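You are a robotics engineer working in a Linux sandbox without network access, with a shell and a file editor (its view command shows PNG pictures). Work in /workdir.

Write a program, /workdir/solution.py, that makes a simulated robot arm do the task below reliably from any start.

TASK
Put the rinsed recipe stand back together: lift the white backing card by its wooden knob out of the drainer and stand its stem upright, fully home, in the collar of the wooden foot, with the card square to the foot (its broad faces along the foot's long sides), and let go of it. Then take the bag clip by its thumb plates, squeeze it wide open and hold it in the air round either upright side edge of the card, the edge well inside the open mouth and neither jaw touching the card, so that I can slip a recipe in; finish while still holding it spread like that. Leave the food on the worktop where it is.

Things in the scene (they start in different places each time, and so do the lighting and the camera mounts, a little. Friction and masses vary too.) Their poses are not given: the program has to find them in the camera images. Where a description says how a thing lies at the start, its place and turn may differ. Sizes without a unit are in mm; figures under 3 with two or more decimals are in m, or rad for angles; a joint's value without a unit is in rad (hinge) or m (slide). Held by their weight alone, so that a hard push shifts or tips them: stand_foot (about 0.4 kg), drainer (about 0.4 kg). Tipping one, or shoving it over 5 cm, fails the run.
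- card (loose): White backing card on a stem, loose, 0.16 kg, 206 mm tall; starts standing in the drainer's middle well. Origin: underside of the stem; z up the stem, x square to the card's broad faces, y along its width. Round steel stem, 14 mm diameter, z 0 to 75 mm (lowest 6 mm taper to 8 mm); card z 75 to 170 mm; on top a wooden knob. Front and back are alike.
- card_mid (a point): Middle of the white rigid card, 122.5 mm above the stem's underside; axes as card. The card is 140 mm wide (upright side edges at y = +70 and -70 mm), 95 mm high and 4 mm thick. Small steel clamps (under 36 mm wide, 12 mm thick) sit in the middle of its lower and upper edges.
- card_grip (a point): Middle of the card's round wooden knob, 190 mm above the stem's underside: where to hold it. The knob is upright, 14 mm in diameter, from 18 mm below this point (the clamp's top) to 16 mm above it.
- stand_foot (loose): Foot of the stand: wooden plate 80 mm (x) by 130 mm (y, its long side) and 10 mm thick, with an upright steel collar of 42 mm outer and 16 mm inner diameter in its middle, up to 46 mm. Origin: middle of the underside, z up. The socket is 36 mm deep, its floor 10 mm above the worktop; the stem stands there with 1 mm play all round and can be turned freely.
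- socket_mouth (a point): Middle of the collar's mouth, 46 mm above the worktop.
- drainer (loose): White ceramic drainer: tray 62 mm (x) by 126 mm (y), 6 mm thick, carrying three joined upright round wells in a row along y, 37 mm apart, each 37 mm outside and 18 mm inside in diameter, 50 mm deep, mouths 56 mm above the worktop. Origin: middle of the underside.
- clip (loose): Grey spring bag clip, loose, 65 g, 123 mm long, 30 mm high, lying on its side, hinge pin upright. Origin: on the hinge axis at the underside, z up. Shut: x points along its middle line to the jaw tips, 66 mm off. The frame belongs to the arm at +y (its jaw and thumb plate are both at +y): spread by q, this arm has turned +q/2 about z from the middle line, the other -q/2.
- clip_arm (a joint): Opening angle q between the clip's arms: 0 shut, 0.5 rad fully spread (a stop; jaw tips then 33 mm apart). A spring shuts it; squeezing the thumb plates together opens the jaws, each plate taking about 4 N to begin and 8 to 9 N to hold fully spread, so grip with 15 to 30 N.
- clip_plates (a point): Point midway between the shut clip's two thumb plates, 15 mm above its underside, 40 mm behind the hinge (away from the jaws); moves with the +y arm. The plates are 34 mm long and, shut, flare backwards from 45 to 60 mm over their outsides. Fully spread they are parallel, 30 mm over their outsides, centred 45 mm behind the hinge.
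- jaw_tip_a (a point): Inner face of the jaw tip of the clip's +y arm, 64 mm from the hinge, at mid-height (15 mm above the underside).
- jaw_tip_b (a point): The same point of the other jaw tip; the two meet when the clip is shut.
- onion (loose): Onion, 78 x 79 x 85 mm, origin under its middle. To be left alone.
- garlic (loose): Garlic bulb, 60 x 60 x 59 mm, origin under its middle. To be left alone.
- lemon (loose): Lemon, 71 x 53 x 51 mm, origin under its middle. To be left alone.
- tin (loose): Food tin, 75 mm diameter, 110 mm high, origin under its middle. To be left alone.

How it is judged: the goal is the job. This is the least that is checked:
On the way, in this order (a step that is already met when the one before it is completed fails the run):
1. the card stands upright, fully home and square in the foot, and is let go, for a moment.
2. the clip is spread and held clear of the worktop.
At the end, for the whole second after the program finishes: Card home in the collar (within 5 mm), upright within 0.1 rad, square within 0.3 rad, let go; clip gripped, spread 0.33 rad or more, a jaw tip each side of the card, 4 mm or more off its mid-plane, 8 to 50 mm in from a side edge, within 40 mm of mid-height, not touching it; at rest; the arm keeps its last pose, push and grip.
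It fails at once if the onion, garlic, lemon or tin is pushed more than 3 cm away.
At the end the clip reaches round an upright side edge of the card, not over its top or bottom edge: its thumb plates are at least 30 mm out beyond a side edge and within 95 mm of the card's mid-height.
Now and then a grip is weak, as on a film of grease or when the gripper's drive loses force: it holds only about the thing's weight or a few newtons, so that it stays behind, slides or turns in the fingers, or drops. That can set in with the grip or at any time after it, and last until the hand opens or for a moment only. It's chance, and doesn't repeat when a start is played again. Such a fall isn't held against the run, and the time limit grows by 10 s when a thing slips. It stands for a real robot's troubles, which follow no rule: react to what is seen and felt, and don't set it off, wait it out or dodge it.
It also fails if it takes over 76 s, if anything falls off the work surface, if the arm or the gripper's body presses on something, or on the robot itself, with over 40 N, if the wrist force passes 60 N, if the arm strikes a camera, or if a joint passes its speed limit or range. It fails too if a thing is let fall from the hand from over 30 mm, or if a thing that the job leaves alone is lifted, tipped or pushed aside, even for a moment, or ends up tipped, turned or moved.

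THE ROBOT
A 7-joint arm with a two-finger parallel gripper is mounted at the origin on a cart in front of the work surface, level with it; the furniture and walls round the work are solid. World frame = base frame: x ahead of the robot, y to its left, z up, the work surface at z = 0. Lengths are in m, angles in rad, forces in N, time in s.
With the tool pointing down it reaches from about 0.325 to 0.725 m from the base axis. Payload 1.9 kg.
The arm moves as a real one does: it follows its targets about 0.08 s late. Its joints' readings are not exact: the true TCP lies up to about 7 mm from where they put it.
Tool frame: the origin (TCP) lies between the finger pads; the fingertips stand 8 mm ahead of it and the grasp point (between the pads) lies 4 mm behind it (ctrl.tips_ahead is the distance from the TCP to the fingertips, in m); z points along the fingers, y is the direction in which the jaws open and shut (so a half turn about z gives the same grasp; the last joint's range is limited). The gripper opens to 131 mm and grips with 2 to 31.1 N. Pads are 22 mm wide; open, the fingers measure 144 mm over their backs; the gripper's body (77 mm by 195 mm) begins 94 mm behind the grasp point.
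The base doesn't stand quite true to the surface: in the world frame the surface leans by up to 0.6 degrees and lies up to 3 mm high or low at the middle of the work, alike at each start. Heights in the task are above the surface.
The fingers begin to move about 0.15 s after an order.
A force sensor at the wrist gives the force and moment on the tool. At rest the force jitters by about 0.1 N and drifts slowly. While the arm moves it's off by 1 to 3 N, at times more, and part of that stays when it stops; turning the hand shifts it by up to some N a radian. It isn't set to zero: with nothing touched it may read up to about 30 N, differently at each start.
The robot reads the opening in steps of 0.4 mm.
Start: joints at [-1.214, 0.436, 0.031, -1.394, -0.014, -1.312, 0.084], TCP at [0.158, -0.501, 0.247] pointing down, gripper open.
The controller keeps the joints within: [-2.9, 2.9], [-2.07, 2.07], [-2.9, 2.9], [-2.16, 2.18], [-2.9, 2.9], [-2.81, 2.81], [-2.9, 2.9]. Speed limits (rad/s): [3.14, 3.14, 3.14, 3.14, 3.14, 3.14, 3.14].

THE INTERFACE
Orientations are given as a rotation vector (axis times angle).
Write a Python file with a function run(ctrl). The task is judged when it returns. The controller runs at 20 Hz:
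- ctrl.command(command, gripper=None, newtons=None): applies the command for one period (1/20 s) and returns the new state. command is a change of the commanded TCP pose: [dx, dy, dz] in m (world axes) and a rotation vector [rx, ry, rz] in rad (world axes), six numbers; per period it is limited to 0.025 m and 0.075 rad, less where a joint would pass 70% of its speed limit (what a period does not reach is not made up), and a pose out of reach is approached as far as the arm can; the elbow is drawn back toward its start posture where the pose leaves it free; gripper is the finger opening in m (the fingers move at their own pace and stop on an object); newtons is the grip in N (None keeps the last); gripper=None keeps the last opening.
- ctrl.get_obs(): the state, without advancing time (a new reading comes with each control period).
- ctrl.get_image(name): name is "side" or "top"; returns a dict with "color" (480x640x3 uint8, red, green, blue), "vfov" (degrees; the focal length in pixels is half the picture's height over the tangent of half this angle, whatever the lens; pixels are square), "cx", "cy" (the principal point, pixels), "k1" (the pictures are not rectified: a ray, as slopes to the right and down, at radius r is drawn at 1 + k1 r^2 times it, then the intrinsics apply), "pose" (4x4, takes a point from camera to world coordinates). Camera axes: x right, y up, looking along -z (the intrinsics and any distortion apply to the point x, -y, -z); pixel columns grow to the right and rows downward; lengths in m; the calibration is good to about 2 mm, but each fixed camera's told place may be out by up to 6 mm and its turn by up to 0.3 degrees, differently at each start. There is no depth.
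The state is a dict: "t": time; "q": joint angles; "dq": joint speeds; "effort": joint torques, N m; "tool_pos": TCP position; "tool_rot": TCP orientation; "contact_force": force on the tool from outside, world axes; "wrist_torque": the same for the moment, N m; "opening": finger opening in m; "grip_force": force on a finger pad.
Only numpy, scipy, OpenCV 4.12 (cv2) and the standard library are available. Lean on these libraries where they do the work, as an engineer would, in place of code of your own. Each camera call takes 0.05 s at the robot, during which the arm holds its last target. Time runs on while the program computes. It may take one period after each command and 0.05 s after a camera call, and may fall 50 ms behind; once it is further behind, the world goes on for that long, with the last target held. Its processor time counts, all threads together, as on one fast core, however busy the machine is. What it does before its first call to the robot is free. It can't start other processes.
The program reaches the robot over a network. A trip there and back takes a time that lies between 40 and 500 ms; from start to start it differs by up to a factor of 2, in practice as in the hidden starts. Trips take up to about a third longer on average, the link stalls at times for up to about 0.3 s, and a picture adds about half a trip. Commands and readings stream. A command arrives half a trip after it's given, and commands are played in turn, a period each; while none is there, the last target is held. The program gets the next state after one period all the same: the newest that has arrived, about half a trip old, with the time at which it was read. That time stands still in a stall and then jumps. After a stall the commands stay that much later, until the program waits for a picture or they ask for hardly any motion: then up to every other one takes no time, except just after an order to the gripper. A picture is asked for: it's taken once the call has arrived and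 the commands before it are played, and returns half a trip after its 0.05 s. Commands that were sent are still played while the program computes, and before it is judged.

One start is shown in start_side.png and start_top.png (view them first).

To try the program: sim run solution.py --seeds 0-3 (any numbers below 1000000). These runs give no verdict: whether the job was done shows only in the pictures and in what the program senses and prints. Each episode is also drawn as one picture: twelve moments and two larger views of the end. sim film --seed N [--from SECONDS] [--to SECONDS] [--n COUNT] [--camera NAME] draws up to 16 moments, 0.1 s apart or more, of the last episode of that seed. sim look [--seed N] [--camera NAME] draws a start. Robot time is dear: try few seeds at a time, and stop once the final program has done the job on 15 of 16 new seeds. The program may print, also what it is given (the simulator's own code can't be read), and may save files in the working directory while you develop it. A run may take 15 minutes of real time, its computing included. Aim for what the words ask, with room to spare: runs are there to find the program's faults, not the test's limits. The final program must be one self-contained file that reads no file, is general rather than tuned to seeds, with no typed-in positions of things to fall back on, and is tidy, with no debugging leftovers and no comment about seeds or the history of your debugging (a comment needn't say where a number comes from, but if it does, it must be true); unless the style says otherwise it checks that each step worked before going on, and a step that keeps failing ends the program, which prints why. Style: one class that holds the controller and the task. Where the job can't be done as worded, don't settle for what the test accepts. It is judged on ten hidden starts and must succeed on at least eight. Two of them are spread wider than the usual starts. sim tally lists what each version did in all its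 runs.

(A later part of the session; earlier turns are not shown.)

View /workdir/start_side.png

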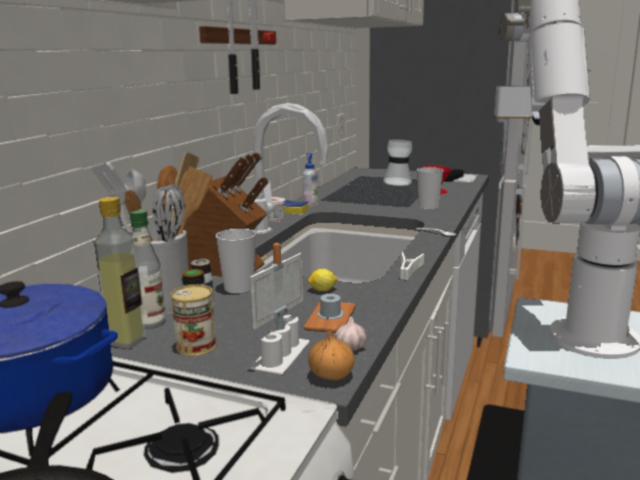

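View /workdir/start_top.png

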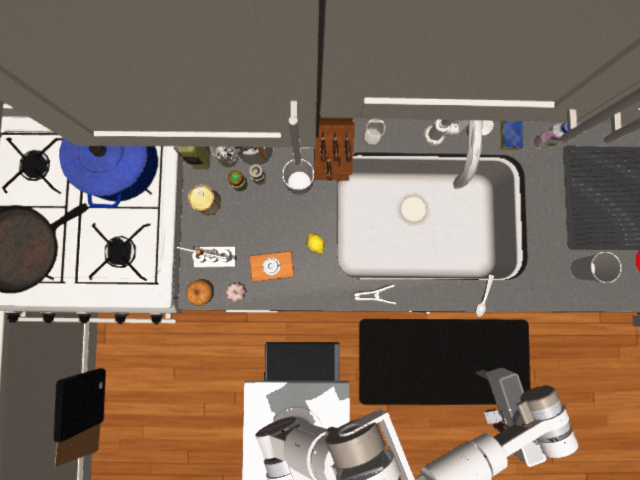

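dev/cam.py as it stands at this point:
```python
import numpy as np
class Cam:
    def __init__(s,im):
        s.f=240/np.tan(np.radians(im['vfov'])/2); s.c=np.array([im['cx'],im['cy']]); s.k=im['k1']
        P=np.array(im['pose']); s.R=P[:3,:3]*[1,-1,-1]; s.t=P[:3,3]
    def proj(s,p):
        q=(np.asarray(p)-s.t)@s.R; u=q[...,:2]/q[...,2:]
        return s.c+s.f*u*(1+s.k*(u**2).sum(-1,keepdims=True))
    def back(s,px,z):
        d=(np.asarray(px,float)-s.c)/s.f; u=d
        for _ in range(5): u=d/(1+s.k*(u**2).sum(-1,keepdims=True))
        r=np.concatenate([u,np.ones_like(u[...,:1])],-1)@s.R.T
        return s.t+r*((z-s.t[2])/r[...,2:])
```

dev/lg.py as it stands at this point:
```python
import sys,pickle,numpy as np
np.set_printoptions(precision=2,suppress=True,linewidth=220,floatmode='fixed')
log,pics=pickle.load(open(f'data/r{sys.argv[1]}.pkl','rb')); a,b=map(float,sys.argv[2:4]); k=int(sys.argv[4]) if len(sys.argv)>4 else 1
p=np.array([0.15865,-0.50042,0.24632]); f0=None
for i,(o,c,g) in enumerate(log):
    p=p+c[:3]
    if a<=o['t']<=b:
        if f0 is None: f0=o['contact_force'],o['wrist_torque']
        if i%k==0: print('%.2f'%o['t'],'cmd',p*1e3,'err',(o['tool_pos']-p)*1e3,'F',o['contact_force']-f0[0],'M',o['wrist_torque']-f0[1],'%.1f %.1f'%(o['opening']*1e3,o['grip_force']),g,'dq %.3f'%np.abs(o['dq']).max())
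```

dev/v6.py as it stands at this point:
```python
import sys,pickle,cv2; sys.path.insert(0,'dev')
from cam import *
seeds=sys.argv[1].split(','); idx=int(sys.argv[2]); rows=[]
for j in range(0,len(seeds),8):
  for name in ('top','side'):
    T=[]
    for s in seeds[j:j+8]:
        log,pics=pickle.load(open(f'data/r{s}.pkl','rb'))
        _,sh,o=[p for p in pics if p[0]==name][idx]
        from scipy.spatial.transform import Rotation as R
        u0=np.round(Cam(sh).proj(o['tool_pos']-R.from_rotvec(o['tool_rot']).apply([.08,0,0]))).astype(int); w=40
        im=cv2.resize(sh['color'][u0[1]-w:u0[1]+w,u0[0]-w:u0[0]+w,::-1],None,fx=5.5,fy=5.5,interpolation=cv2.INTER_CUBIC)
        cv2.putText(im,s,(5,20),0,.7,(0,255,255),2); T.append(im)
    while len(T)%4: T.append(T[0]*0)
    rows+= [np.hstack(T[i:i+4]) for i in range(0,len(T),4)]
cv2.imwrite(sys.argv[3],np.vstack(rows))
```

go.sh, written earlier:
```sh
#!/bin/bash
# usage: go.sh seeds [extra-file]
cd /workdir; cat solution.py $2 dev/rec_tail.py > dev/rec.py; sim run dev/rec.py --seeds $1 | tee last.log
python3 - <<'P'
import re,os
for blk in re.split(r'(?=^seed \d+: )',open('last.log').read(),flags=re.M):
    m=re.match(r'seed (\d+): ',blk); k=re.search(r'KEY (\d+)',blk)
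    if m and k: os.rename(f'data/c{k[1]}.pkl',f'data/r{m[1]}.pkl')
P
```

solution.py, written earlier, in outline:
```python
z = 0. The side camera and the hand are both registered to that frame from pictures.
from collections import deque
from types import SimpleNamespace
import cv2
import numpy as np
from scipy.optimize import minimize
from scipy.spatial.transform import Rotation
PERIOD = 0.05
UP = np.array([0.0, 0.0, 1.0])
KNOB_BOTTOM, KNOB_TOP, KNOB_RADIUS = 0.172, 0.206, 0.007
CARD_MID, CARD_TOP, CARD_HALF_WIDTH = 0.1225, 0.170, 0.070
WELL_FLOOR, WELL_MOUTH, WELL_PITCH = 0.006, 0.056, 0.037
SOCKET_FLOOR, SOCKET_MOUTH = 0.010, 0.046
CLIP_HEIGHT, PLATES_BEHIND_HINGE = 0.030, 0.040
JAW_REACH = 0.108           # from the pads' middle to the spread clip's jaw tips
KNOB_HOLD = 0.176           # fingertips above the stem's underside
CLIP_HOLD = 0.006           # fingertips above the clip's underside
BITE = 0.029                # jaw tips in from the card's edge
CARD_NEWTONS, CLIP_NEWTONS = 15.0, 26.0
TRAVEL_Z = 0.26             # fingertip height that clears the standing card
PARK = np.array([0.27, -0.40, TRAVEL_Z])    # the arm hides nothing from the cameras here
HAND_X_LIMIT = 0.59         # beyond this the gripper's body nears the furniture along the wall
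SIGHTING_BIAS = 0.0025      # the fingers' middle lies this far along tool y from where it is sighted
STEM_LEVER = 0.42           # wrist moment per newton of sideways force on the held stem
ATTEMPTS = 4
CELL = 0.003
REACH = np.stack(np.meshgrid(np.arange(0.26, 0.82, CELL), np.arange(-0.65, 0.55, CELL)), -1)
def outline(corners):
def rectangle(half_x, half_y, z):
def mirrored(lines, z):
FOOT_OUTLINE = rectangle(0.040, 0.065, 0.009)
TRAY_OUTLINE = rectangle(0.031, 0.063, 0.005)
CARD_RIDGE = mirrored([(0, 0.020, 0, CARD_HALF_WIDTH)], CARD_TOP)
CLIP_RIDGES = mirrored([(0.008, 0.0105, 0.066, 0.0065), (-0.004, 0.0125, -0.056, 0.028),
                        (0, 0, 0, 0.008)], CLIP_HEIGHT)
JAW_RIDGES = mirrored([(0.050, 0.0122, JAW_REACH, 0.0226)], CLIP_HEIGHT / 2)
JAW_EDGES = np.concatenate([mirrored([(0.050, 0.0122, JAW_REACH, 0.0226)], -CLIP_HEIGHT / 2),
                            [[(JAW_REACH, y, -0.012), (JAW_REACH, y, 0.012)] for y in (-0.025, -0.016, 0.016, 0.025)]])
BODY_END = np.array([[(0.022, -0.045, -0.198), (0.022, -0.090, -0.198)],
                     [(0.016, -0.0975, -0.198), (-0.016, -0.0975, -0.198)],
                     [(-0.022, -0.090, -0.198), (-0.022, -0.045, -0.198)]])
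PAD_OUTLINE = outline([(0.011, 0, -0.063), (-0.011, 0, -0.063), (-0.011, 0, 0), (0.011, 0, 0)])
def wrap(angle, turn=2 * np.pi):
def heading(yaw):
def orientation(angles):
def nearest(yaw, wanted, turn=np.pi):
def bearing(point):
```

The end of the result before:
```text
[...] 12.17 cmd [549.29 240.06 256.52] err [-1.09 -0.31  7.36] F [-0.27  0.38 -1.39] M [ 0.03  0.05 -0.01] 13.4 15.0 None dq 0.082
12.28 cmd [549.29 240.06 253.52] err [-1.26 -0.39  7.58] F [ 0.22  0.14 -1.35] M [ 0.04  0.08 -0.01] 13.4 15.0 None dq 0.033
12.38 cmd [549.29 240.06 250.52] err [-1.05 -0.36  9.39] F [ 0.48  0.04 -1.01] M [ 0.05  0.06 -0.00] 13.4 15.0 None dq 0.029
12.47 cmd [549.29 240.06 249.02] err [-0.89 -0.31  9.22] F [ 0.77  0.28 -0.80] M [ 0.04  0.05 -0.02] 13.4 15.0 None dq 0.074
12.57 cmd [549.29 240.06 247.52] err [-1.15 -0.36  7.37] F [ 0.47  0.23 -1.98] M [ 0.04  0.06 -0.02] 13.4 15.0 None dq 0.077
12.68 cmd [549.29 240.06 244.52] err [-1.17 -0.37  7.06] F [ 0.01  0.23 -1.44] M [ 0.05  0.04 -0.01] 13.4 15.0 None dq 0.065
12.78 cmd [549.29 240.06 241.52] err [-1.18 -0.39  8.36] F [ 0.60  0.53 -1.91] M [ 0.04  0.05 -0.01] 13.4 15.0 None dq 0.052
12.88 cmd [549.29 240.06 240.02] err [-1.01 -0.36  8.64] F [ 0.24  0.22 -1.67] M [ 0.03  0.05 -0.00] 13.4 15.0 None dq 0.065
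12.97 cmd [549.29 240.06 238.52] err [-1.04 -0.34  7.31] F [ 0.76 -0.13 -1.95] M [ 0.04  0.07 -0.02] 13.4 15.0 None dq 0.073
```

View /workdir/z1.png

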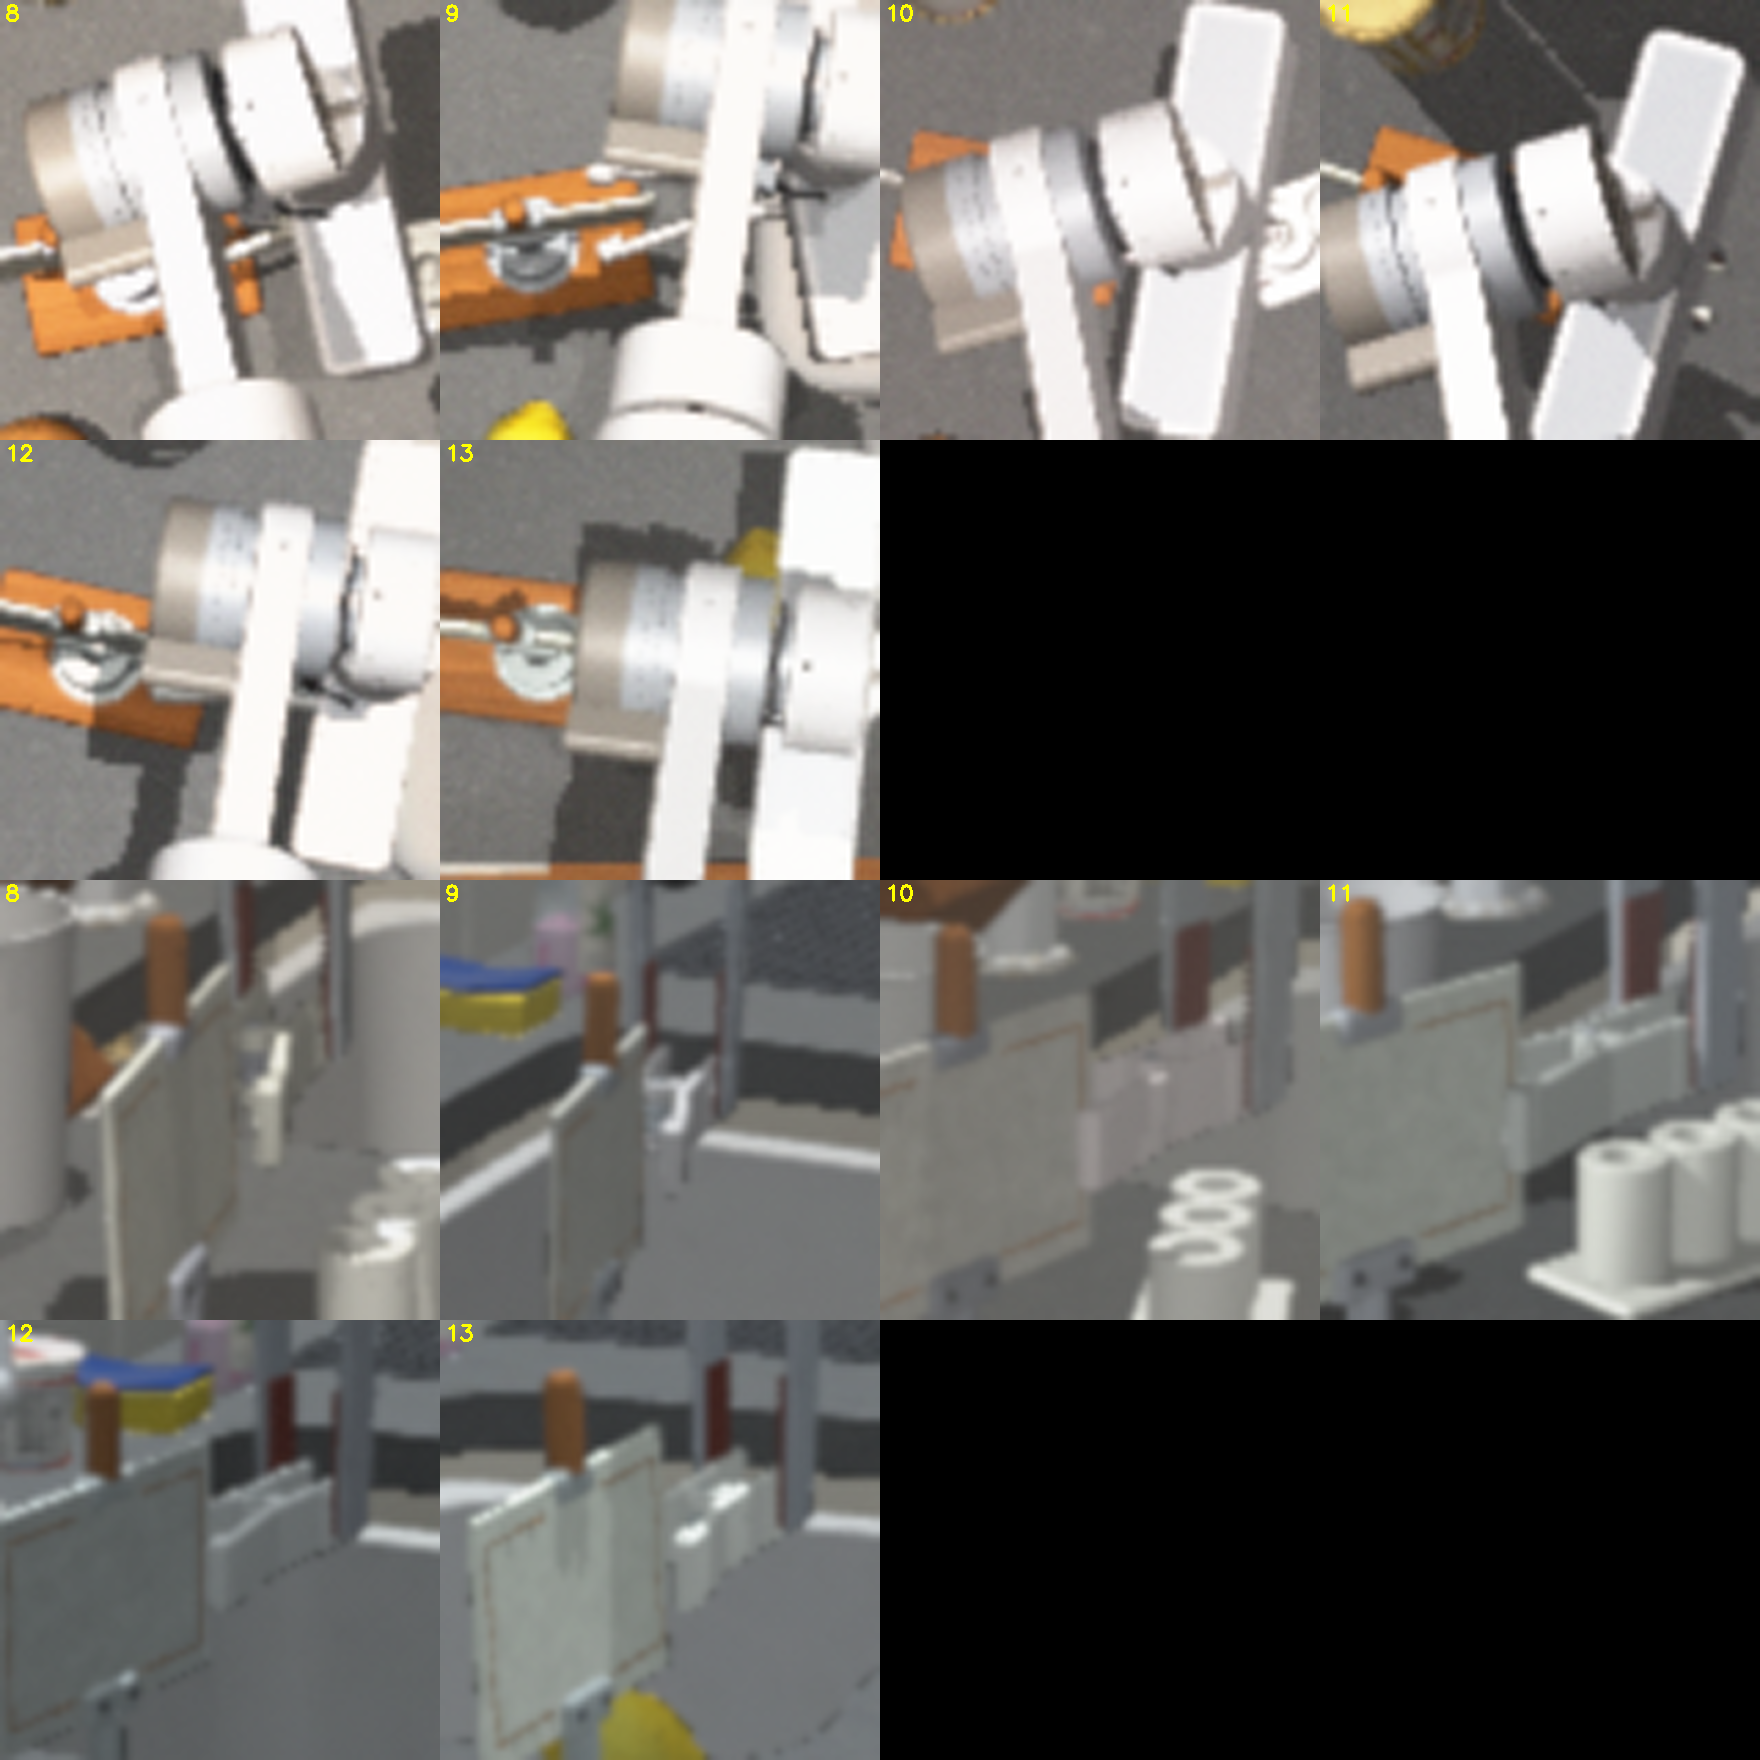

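```bash
cd /workdir; sim tally; python3 - <<'E'
import sys,pickle,cv2; sys.path.insert(0,'dev')
from cam import *
T=[];U=[]
for s in range(8,14):
    log,pics=pickle.load(open(f'data/r{s}.pkl','rb'))
    _,sh,o=pics[4]; u=np.round(Cam(sh).proj(o['tool_pos'])).astype(int)
    T.append(cv2.resize(sh['color'][u[1]-25:u[1]+30,u[0]-18:u[0]+18,::-1],None,fx=9,fy=9,interpolation=cv2.INTER_CUBIC))
    _,sh,o=pics[8]; u=np.round(Cam(sh).proj(o['tool_pos']+[0,.06,0])).astype(int)
    U.append(cv2.resize(sh['color'][u[1]-27:u[1]+35,u[0]-27:u[0]+27,::-1],None,fx=6,fy=6,interpolation=cv2.INTER_CUBIC))
cv2.imwrite('z1.png',np.vstack([np.hstack(T),np.hstack(U)]))
E
python3 dev/lg.py 8 13 16.6 2 | cut -c1-170; sim film --seed 13 --from 10 --to 16 --n 8
```

View /workdir/z1.png

```text
version 1, dev/grab.py: 2 runs, on seeds 0-1; peak wrist force 0 N, highest fall 0 mm, largest shift of a thing to be left alone 0 mm
version 2, dev/ex1.py: 1 runs, on seeds 0; peak wrist force 2 N, highest fall 0 mm, largest shift of a thing to be left alone 0 mm
version 3, dev/ex2.py: 9 runs, on seeds 1-2,10-12,14,18,20,23; peak wrist force 4 N, highest fall 0 mm, largest shift of a thing to be left alone 0 mm
version 4, dev/rec.py: 2 runs, on seeds 0-1; peak wrist force 7 N, highest fall 0 mm, largest shift of a thing to be left alone 0 mm
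version 5, dev/rec.py: 8 runs, on seeds 0-7; peak wrist force 13 N, highest fall 0 mm, largest shift of a thing to be left alone 1 mm
version 6, dev/rec.py: 6 runs, on seeds 8-13; peak wrist force 9 N, highest fall 0 mm, largest shift of a thing to be left alone 0 mm
The program as it stands hasn't run.
13.07 cmd [549.29 240.06 238.52] err [-1.20 -0.37  3.98] F [-0.90  0.63  0.68] M [ 0.01 -0.01 -0.01] 13.4 15.0 None dq 0.077
13.18 cmd [549.29 240.06 238.02] err [-1.33 -0.43  1.99] F [-0.65  0.69  0.34] M [ 0.01  0.01 -0.01] 13.4 15.0 None dq 0.034
13.28 cmd [549.29 240.06 237.02] err [-1.11 -0.39  1.86] F [-0.52  0.60  0.23] M [ 0.01 -0.02 -0.01] 13.4 15.0 None dq 0.022
13.38 cmd [549.29 240.06 236.02] err [-1.11 -0.42  2.64] F [-0.52  0.68  0.48] M [ 0.02 -0.04 -0.01] 13.4 15.0 None dq 0.018
13.47 cmd [549.30 240.06 235.52] err [-1.10 -0.39  3.06] F [-0.59  0.12  0.64] M [ 0.01 -0.03 -0.01] 13.4 15.0 None dq 0.020
13.57 cmd [549.30 240.07 235.02] err [-0.93 -0.33  2.74] F [-0.63  0.76  1.14] M [ 0.01 -0.06 -0.02] 13.4 15.0 None dq 0.025
13.68 cmd [549.33 240.07 234.02] err [-0.87 -0.39  2.66] F [-0.73  1.22  0.79] M [ 0.02 -0.11 -0.00] 13.4 15.0 None dq 0.026
13.78 cmd [549.41 240.08 233.02] err [-0.93 -0.42  2.86] F [-0.55  0.90  1.02] M [ 0.02 -0.17 -0.00] 13.4 15.0 None dq 0.016
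13.88 cmd [549.53 240.09 232.52] err [-1.01 -0.42  3.21] F [-0.40  1.06  1.08] M [ 0.02 -0.17  0.01] 13.4 15.0 None dq 0.019
13.97 cmd [549.66 240.10 232.02] err [-1.11 -0.41  2.76] F [-0.10  0.70  1.04] M [ 0.02 -0.22  0.00] 13.4 15.0 None dq 0.026
14.07 cmd [549.85 240.12 231.02] err [-1.30 -0.43  2.53] F [-0.56  0.99  0.66] M [ 0.02 -0.27 -0.00] 13.4 15.0 None dq 0.025
14.18 cmd [550.07 240.14 230.02] err [-1.54 -0.43  2.64] F [0.08 0.90 0.68] M [ 0.03 -0.29 -0.02] 13.4 15.1 None dq 0.014
14.28 cmd [550.32 240.17 229.52] err [-1.72 -0.48  2.94] F [0.11 0.94 0.61] M [ 0.03 -0.28 -0.01] 13.4 15.1 None dq 0.017
14.38 cmd [550.54 240.19 229.02] err [-1.77 -0.42  2.62] F [0.27 0.86 0.81] M [ 0.04 -0.27 -0.01] 13.4 15.0 None dq 0.021
14.47 cmd [550.75 240.21 228.02] err [-1.86 -0.44  2.46] F [0.38 1.27 0.81] M [ 0.04 -0.26 -0.01] 13.4 15.0 None dq 0.022
14.57 cmd [550.97 240.24 225.02] err [-1.93 -0.46  4.58] F [-0.12  1.08  0.67] M [ 0.05 -0.26 -0.00] 13.4 15.0 None dq 0.011
14.68 cmd [551.16 240.27 222.02] err [-1.99 -0.51  7.08] F [-0.07  0.63  0.67] M [ 0.04 -0.23  0.00] 13.4 15.0 None dq 0.010
14.75 cmd [551.34 240.30 219.02] err [-1.98 -0.49  9.65] F [0.01 0.64 0.40] M [ 0.04 -0.20 -0.01] 13.4 15.0 None dq 0.017
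14.88 cmd [551.49 240.32 219.02] err [-1.77 -0.42  7.35] F [-0.77  0.64 -0.18] M [ 0.02 -0.14 -0.00] 13.4 15.0 None dq 0.072
14.97 cmd [551.60 240.34 216.02] err [-1.81 -0.44  6.89] F [-0.58  0.97  0.80] M [ 0.01 -0.16  0.00] 13.4 15.0 None dq 0.069
15.07 cmd [551.71 240.35 213.02] err [-1.74 -0.44  7.21] F [0.08 0.46 0.66] M [ 0.03 -0.13 -0.00] 13.4 15.0 None dq 0.065
15.18 cmd [551.81 240.37 210.02] err [-1.78 -0.46  8.66] F [-0.14  0.60  0.92] M [ 0.03 -0.14 -0.00] 13.4 15.0 None dq 0.014
15.28 cmd [551.87 240.38 208.52] err [-1.45 -0.39  9.07] F [-0.24  1.27  1.24] M [ 0.01 -0.05 -0.01] 13.4 15.0 None dq 0.071
15.38 cmd [551.88 240.38 207.02] err [-1.54 -0.40  6.93] F [-0.62  1.07  0.03] M [ 0.01 -0.08 -0.01] 13.4 15.0 None dq 0.074
15.47 cmd [551.92 240.39 204.02] err [-1.43 -0.42  7.00] F [-0.63  0.84  1.19] M [ 0.02 -0.06  0.00] 13.4 15.0 None dq 0.071
15.57 cmd [551.93 240.39 204.02] err [-1.50 -0.42  4.42] F [-0.58  0.94  0.34] M [ 0.03 -0.08  0.00] 13.4 15.0 None dq 0.022
15.68 cmd [551.97 240.40 204.02] err [-1.21 -0.39  4.14] F [-0.62  0.90  0.75] M [-0.01  0.00 -0.00] 13.4 15.0 None dq 0.049
15.78 cmd [551.97 240.40 204.02] err [-1.21 -0.32  1.37] F [-0.05  0.26  0.05] M [ 0.01 -0.02  0.00] 13.4 15.0 None dq 0.056
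15.88 cmd [551.97 240.40 203.52] err [-1.19 -0.50  1.00] F [-0.65  0.45  2.00] M [ 0.01  0.01 -0.00] 13.4 15.0 None dq 0.008
15.97 cmd [551.97 240.40 202.52] err [-1.12 -0.40  2.00] F [-0.74  0.78  1.82] M [ 0.02  0.00 -0.00] 13.4 15.0 None dq 0.007
16.07 cmd [551.97 240.40 201.52] err [-1.10 -0.44  2.99] F [-0.56  0.81  2.42] M [ 0.03  0.00 -0.01] 13.4 15.0 None dq 0.006
16.18 cmd [551.97 240.40 201.02] err [-0.83 -0.37  3.46] F [-0.76  0.48  3.61] M [ 0.01  0.05 -0.00] 13.4 15.0 None dq 0.008
16.27 cmd [551.94 240.40 201.02] err [-0.47 -0.34  3.40] F [-1.17  0.28  5.85] M [ 0.00  0.15 -0.02] 13.4 15.0 None dq 0.021
16.38 cmd [551.83 240.40 201.17] err [ 0.05 -0.36  3.18] F [-1.48  0.69  9.36] M [-0.02  0.23  0.00] 13.4 15.0 None dq 0.020
16.48 cmd [551.74 240.39 201.32] err [ 0.41 -0.38  3.00] F [-1.50  0.76 10.48] M [-0.01  0.29  0.00] 13.4 15.1 0.06 dq 0.012
16.57 cmd [551.74 240.39 201.32] err [ 0.33 -0.35  3.00] F [-1.38  0.60 10.53] M [-0.03  0.27 -0.00] 13.4 15.1 None dq 0.008
picture: /workdir/pics/part_0_13.png
```

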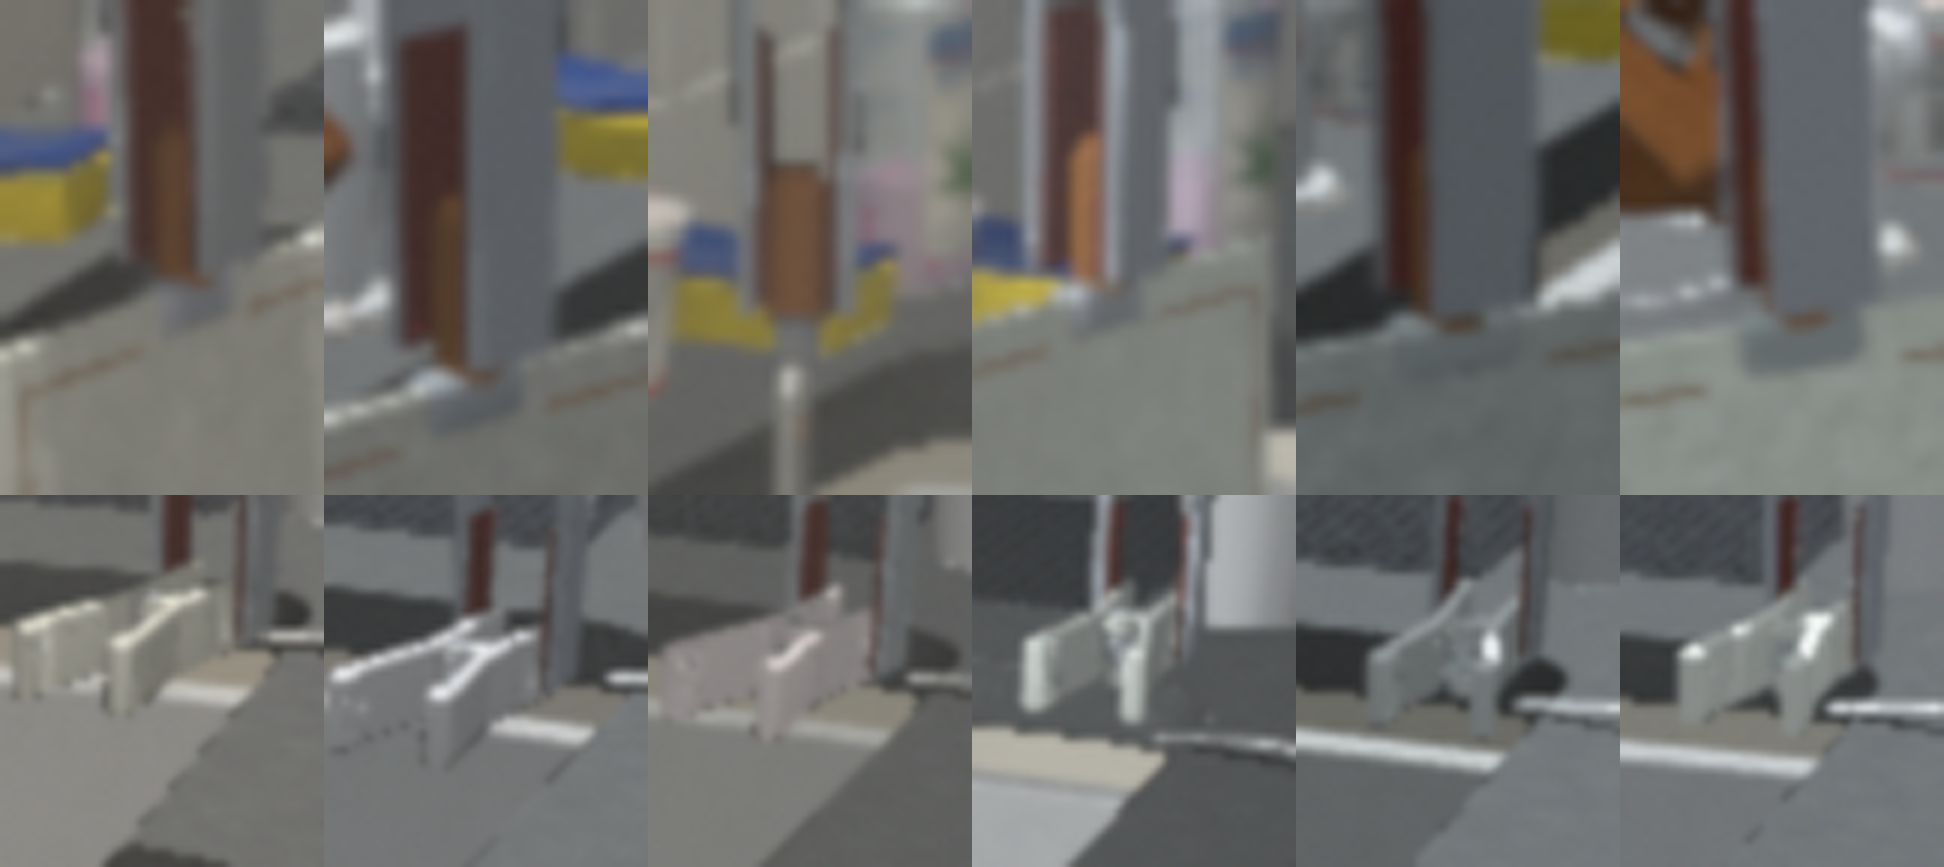

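```bash
cd /workdir; python3 - <<'E'
import sys,pickle,cv2
from solution import *
import solution; solution.print=lambda *a:None
np.set_printoptions(precision=2,suppress=True)
for s in range(14):
    log,pics=pickle.load(open(f'data/r{s}.pkl','rb')); tops=[p[1] for p in pics if p[0]=='top']
    a,b=make_view(tops[0],0),make_view(tops[2],0); t=find_card_in_drainer(a).tray
    t2=fit(lambda p: edge_score(b,b.white,place(TRAY_OUTLINE,p)),t,(.002,.002,.02),(.0005,.0005,.01))[0]
    def lemon(sh):
        c=sh['color'].astype(float); y=(np.minimum(c[...,0],c[...,1])-c[...,2])/(c.sum(-1)+20); m=(y>.27)&(c[...,1]>.8*c[...,0]); m[:225]=0; m[:,:200]=0; m[:,400:]=0; m[315:]=0
        return np.argwhere(m).mean(0)*3.1
    print(s,'tray',(t2-t)*1e3,'lemon',lemon(tops[-1] if 0 else tops[2])-lemon(tops[0]))
E
cat > dev/droop.py <<'E'

def _grip(self, clip):
    th = 0.45 if clip[1] > -0.22 else 0.85
    print('EMULATED droop', th)
    plates = np.r_[clip[:2], 0] - PLATES_BEHIND_HINGE * heading(clip[2])
    yaw = nearest(clip[2], bearing(plates) - 0.6)
    self.step(opening=0.085)
    self.move(plates + 0.12 * UP, (yaw, th, 0))
    self.move(plates + 0.045 * UP)
    self.move(plates + 0.013 * UP + 0.006 * heading(clip[2]), speed=0.06); self.hold(.3)
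    self.set_fingers(0.0, CLIP_NEWTONS)
    self.move(plates + 0.10 * UP); self.move(plates + 0.12 * UP, (yaw, 0, 0))
    return orientation(self.angles).inv() * Rotation.from_euler("z", clip[2])
RecipeStand.grip_clip = _grip
E
dev/go.sh 14-16 dev/droop.py | grep -v -E "^    (foot|card|side|hand|slid)"; python3 dev/v6.py 14,15,16 -1 z1.png
```

View /workdir/z1.png

```text
0 tray [ 0.04  0.13 10.83] lemon [0.11 0.06]
1 tray [-0.01  0.1  -2.5 ] lemon [ 0.05 -0.35]
2 tray [ 0.03 -0.15 -9.12] lemon [-0.32 -0.44]
3 tray [-1.13  0.48 15.06] lemon [-0.03  0.14]
4 tray [-0.01 -0.06  9.42] lemon [0.21 0.33]
5 tray [0.01 0.52 0.05] lemon [ 0.2  -0.21]
6 tray [-0.06  0.1  -0.42] lemon [0.28 0.16]
7 tray [ 0.22 -0.01 -6.21] lemon [ 0.04 -0.35]
8 tray [-0.29 -0.25  7.52] lemon [0.07 0.64]
9 tray [ 0.13  0.62 -1.29] lemon [ 0.12 -0.1 ]
10 tray [-0.01  0.07 25.6 ] lemon [-0.33  0.2 ]
11 tray [-0.09  0.06  8.41] lemon [-0.58 -0.34]
12 tray [ 0.28 -0.08  2.46] lemon [0.24 0.05]
13 tray [ 0.08 -0.17 -3.3 ] lemon [-0.1  -0.16]
seed 14: ran (31.74 s, 0.07 s of it while the program computed)
  peaks (forces smoothed over 0.04 s; joint_speed as a share of its limit): {'wrist_N': 7.57, 'joint_speed': 0.43}
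  printed:
    gripped 8.1583 0.013396 14.934756071570519
    depth 16.5083 0.03629030748493928 [-0.0008  0.0002] [-0.5608 -0.2269  9.654   0.0631  0.2582 -0.0108]
    in foot [0.0019 0.0081 0.003 ] 8.234090805053711 [-0.0011  0.0003] 3.8099875450134277
    clip [ 0.4267 -0.2346  1.3305] 0.6441411375999451 5.6159586906433105
    EMULATED droop 0.85
    held [0.0247 0.8857] 15.173473358154297
    offer [ 0.5545 -0.1391  0.1325] (np.float64(-1.3739178945668744), 0, np.float64(0.0)) False
    True
    held [0.0457 0.8215] 16.465648651123047
    30.325
    KEY 831777
seed 15: ran (33.86 s, 0.14 s of it while the program computed)
  peaks (forces smoothed over 0.04 s; joint_speed as a share of its limit): {'wrist_N': 6.81, 'joint_speed': 0.43}
  printed:
    gripped 7.9833 0.013396 14.97085008612147
    depth 16.5917 0.03529363075067482 [0.0013 0.0003] [-0.5027  0.1463  8.1375  0.0375  0.1823 -0.0021]
    in foot [ 0.0001 -0.0039 -0.0236] 6.181079864501953 [-0.0024 -0.0012] 3.6537628173828125
    clip [ 0.4218 -0.3003  1.4633] 0.6639664173126221 6.05710506439209
    EMULATED droop 0.85
    held [0.0295 0.8777] 18.149742126464844
    offer [0.498  0.1215 0.1325] (np.float64(-1.8904326453248175), 0, np.float64(0.0)) False
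    True
    held [-0.0528  1.045 ] 14.281746864318848
    32.4917
    KEY 587387
seed 16: ran (30.59 s, 0.06 s of it while the program computed)
  peaks (forces smoothed over 0.04 s; joint_speed as a share of its limit): {'wrist_N': 6.86, 'joint_speed': 0.42}
  printed:
    gripped 7.925 0.013396 14.990296668647716
    depth 15.7917 0.036425820225840344 [-0.0005  0.    ] [-0.5193 -0.2075  8.9543  0.023   0.2102  0.0139]
    in foot [ 0.0008 -0.0002 -0.0058] 8.32957935333252 [-0.0006  0.0002] 3.9041507244110107
    clip [ 0.4298 -0.1531  1.7154] 0.7094748616218567 6.188806533813477
    EMULATED droop 0.45
    held [0.0184 0.5246] 20.43931007385254
    offer [ 0.5732 -0.1349  0.1325] (np.float64(-1.682432682591429), 0, np.float64(0.0)) False
    True
    held [0.0399 0.2274] 13.899454116821289
    29.2083
    KEY 804989
seed 14 drawn, picture: /workdir/pics/film_31_14.png
seed 15 drawn, picture: /workdir/pics/film_31_15.png
seed 16 drawn, picture: /workdir/pics/film_31_16.png
3 run
```

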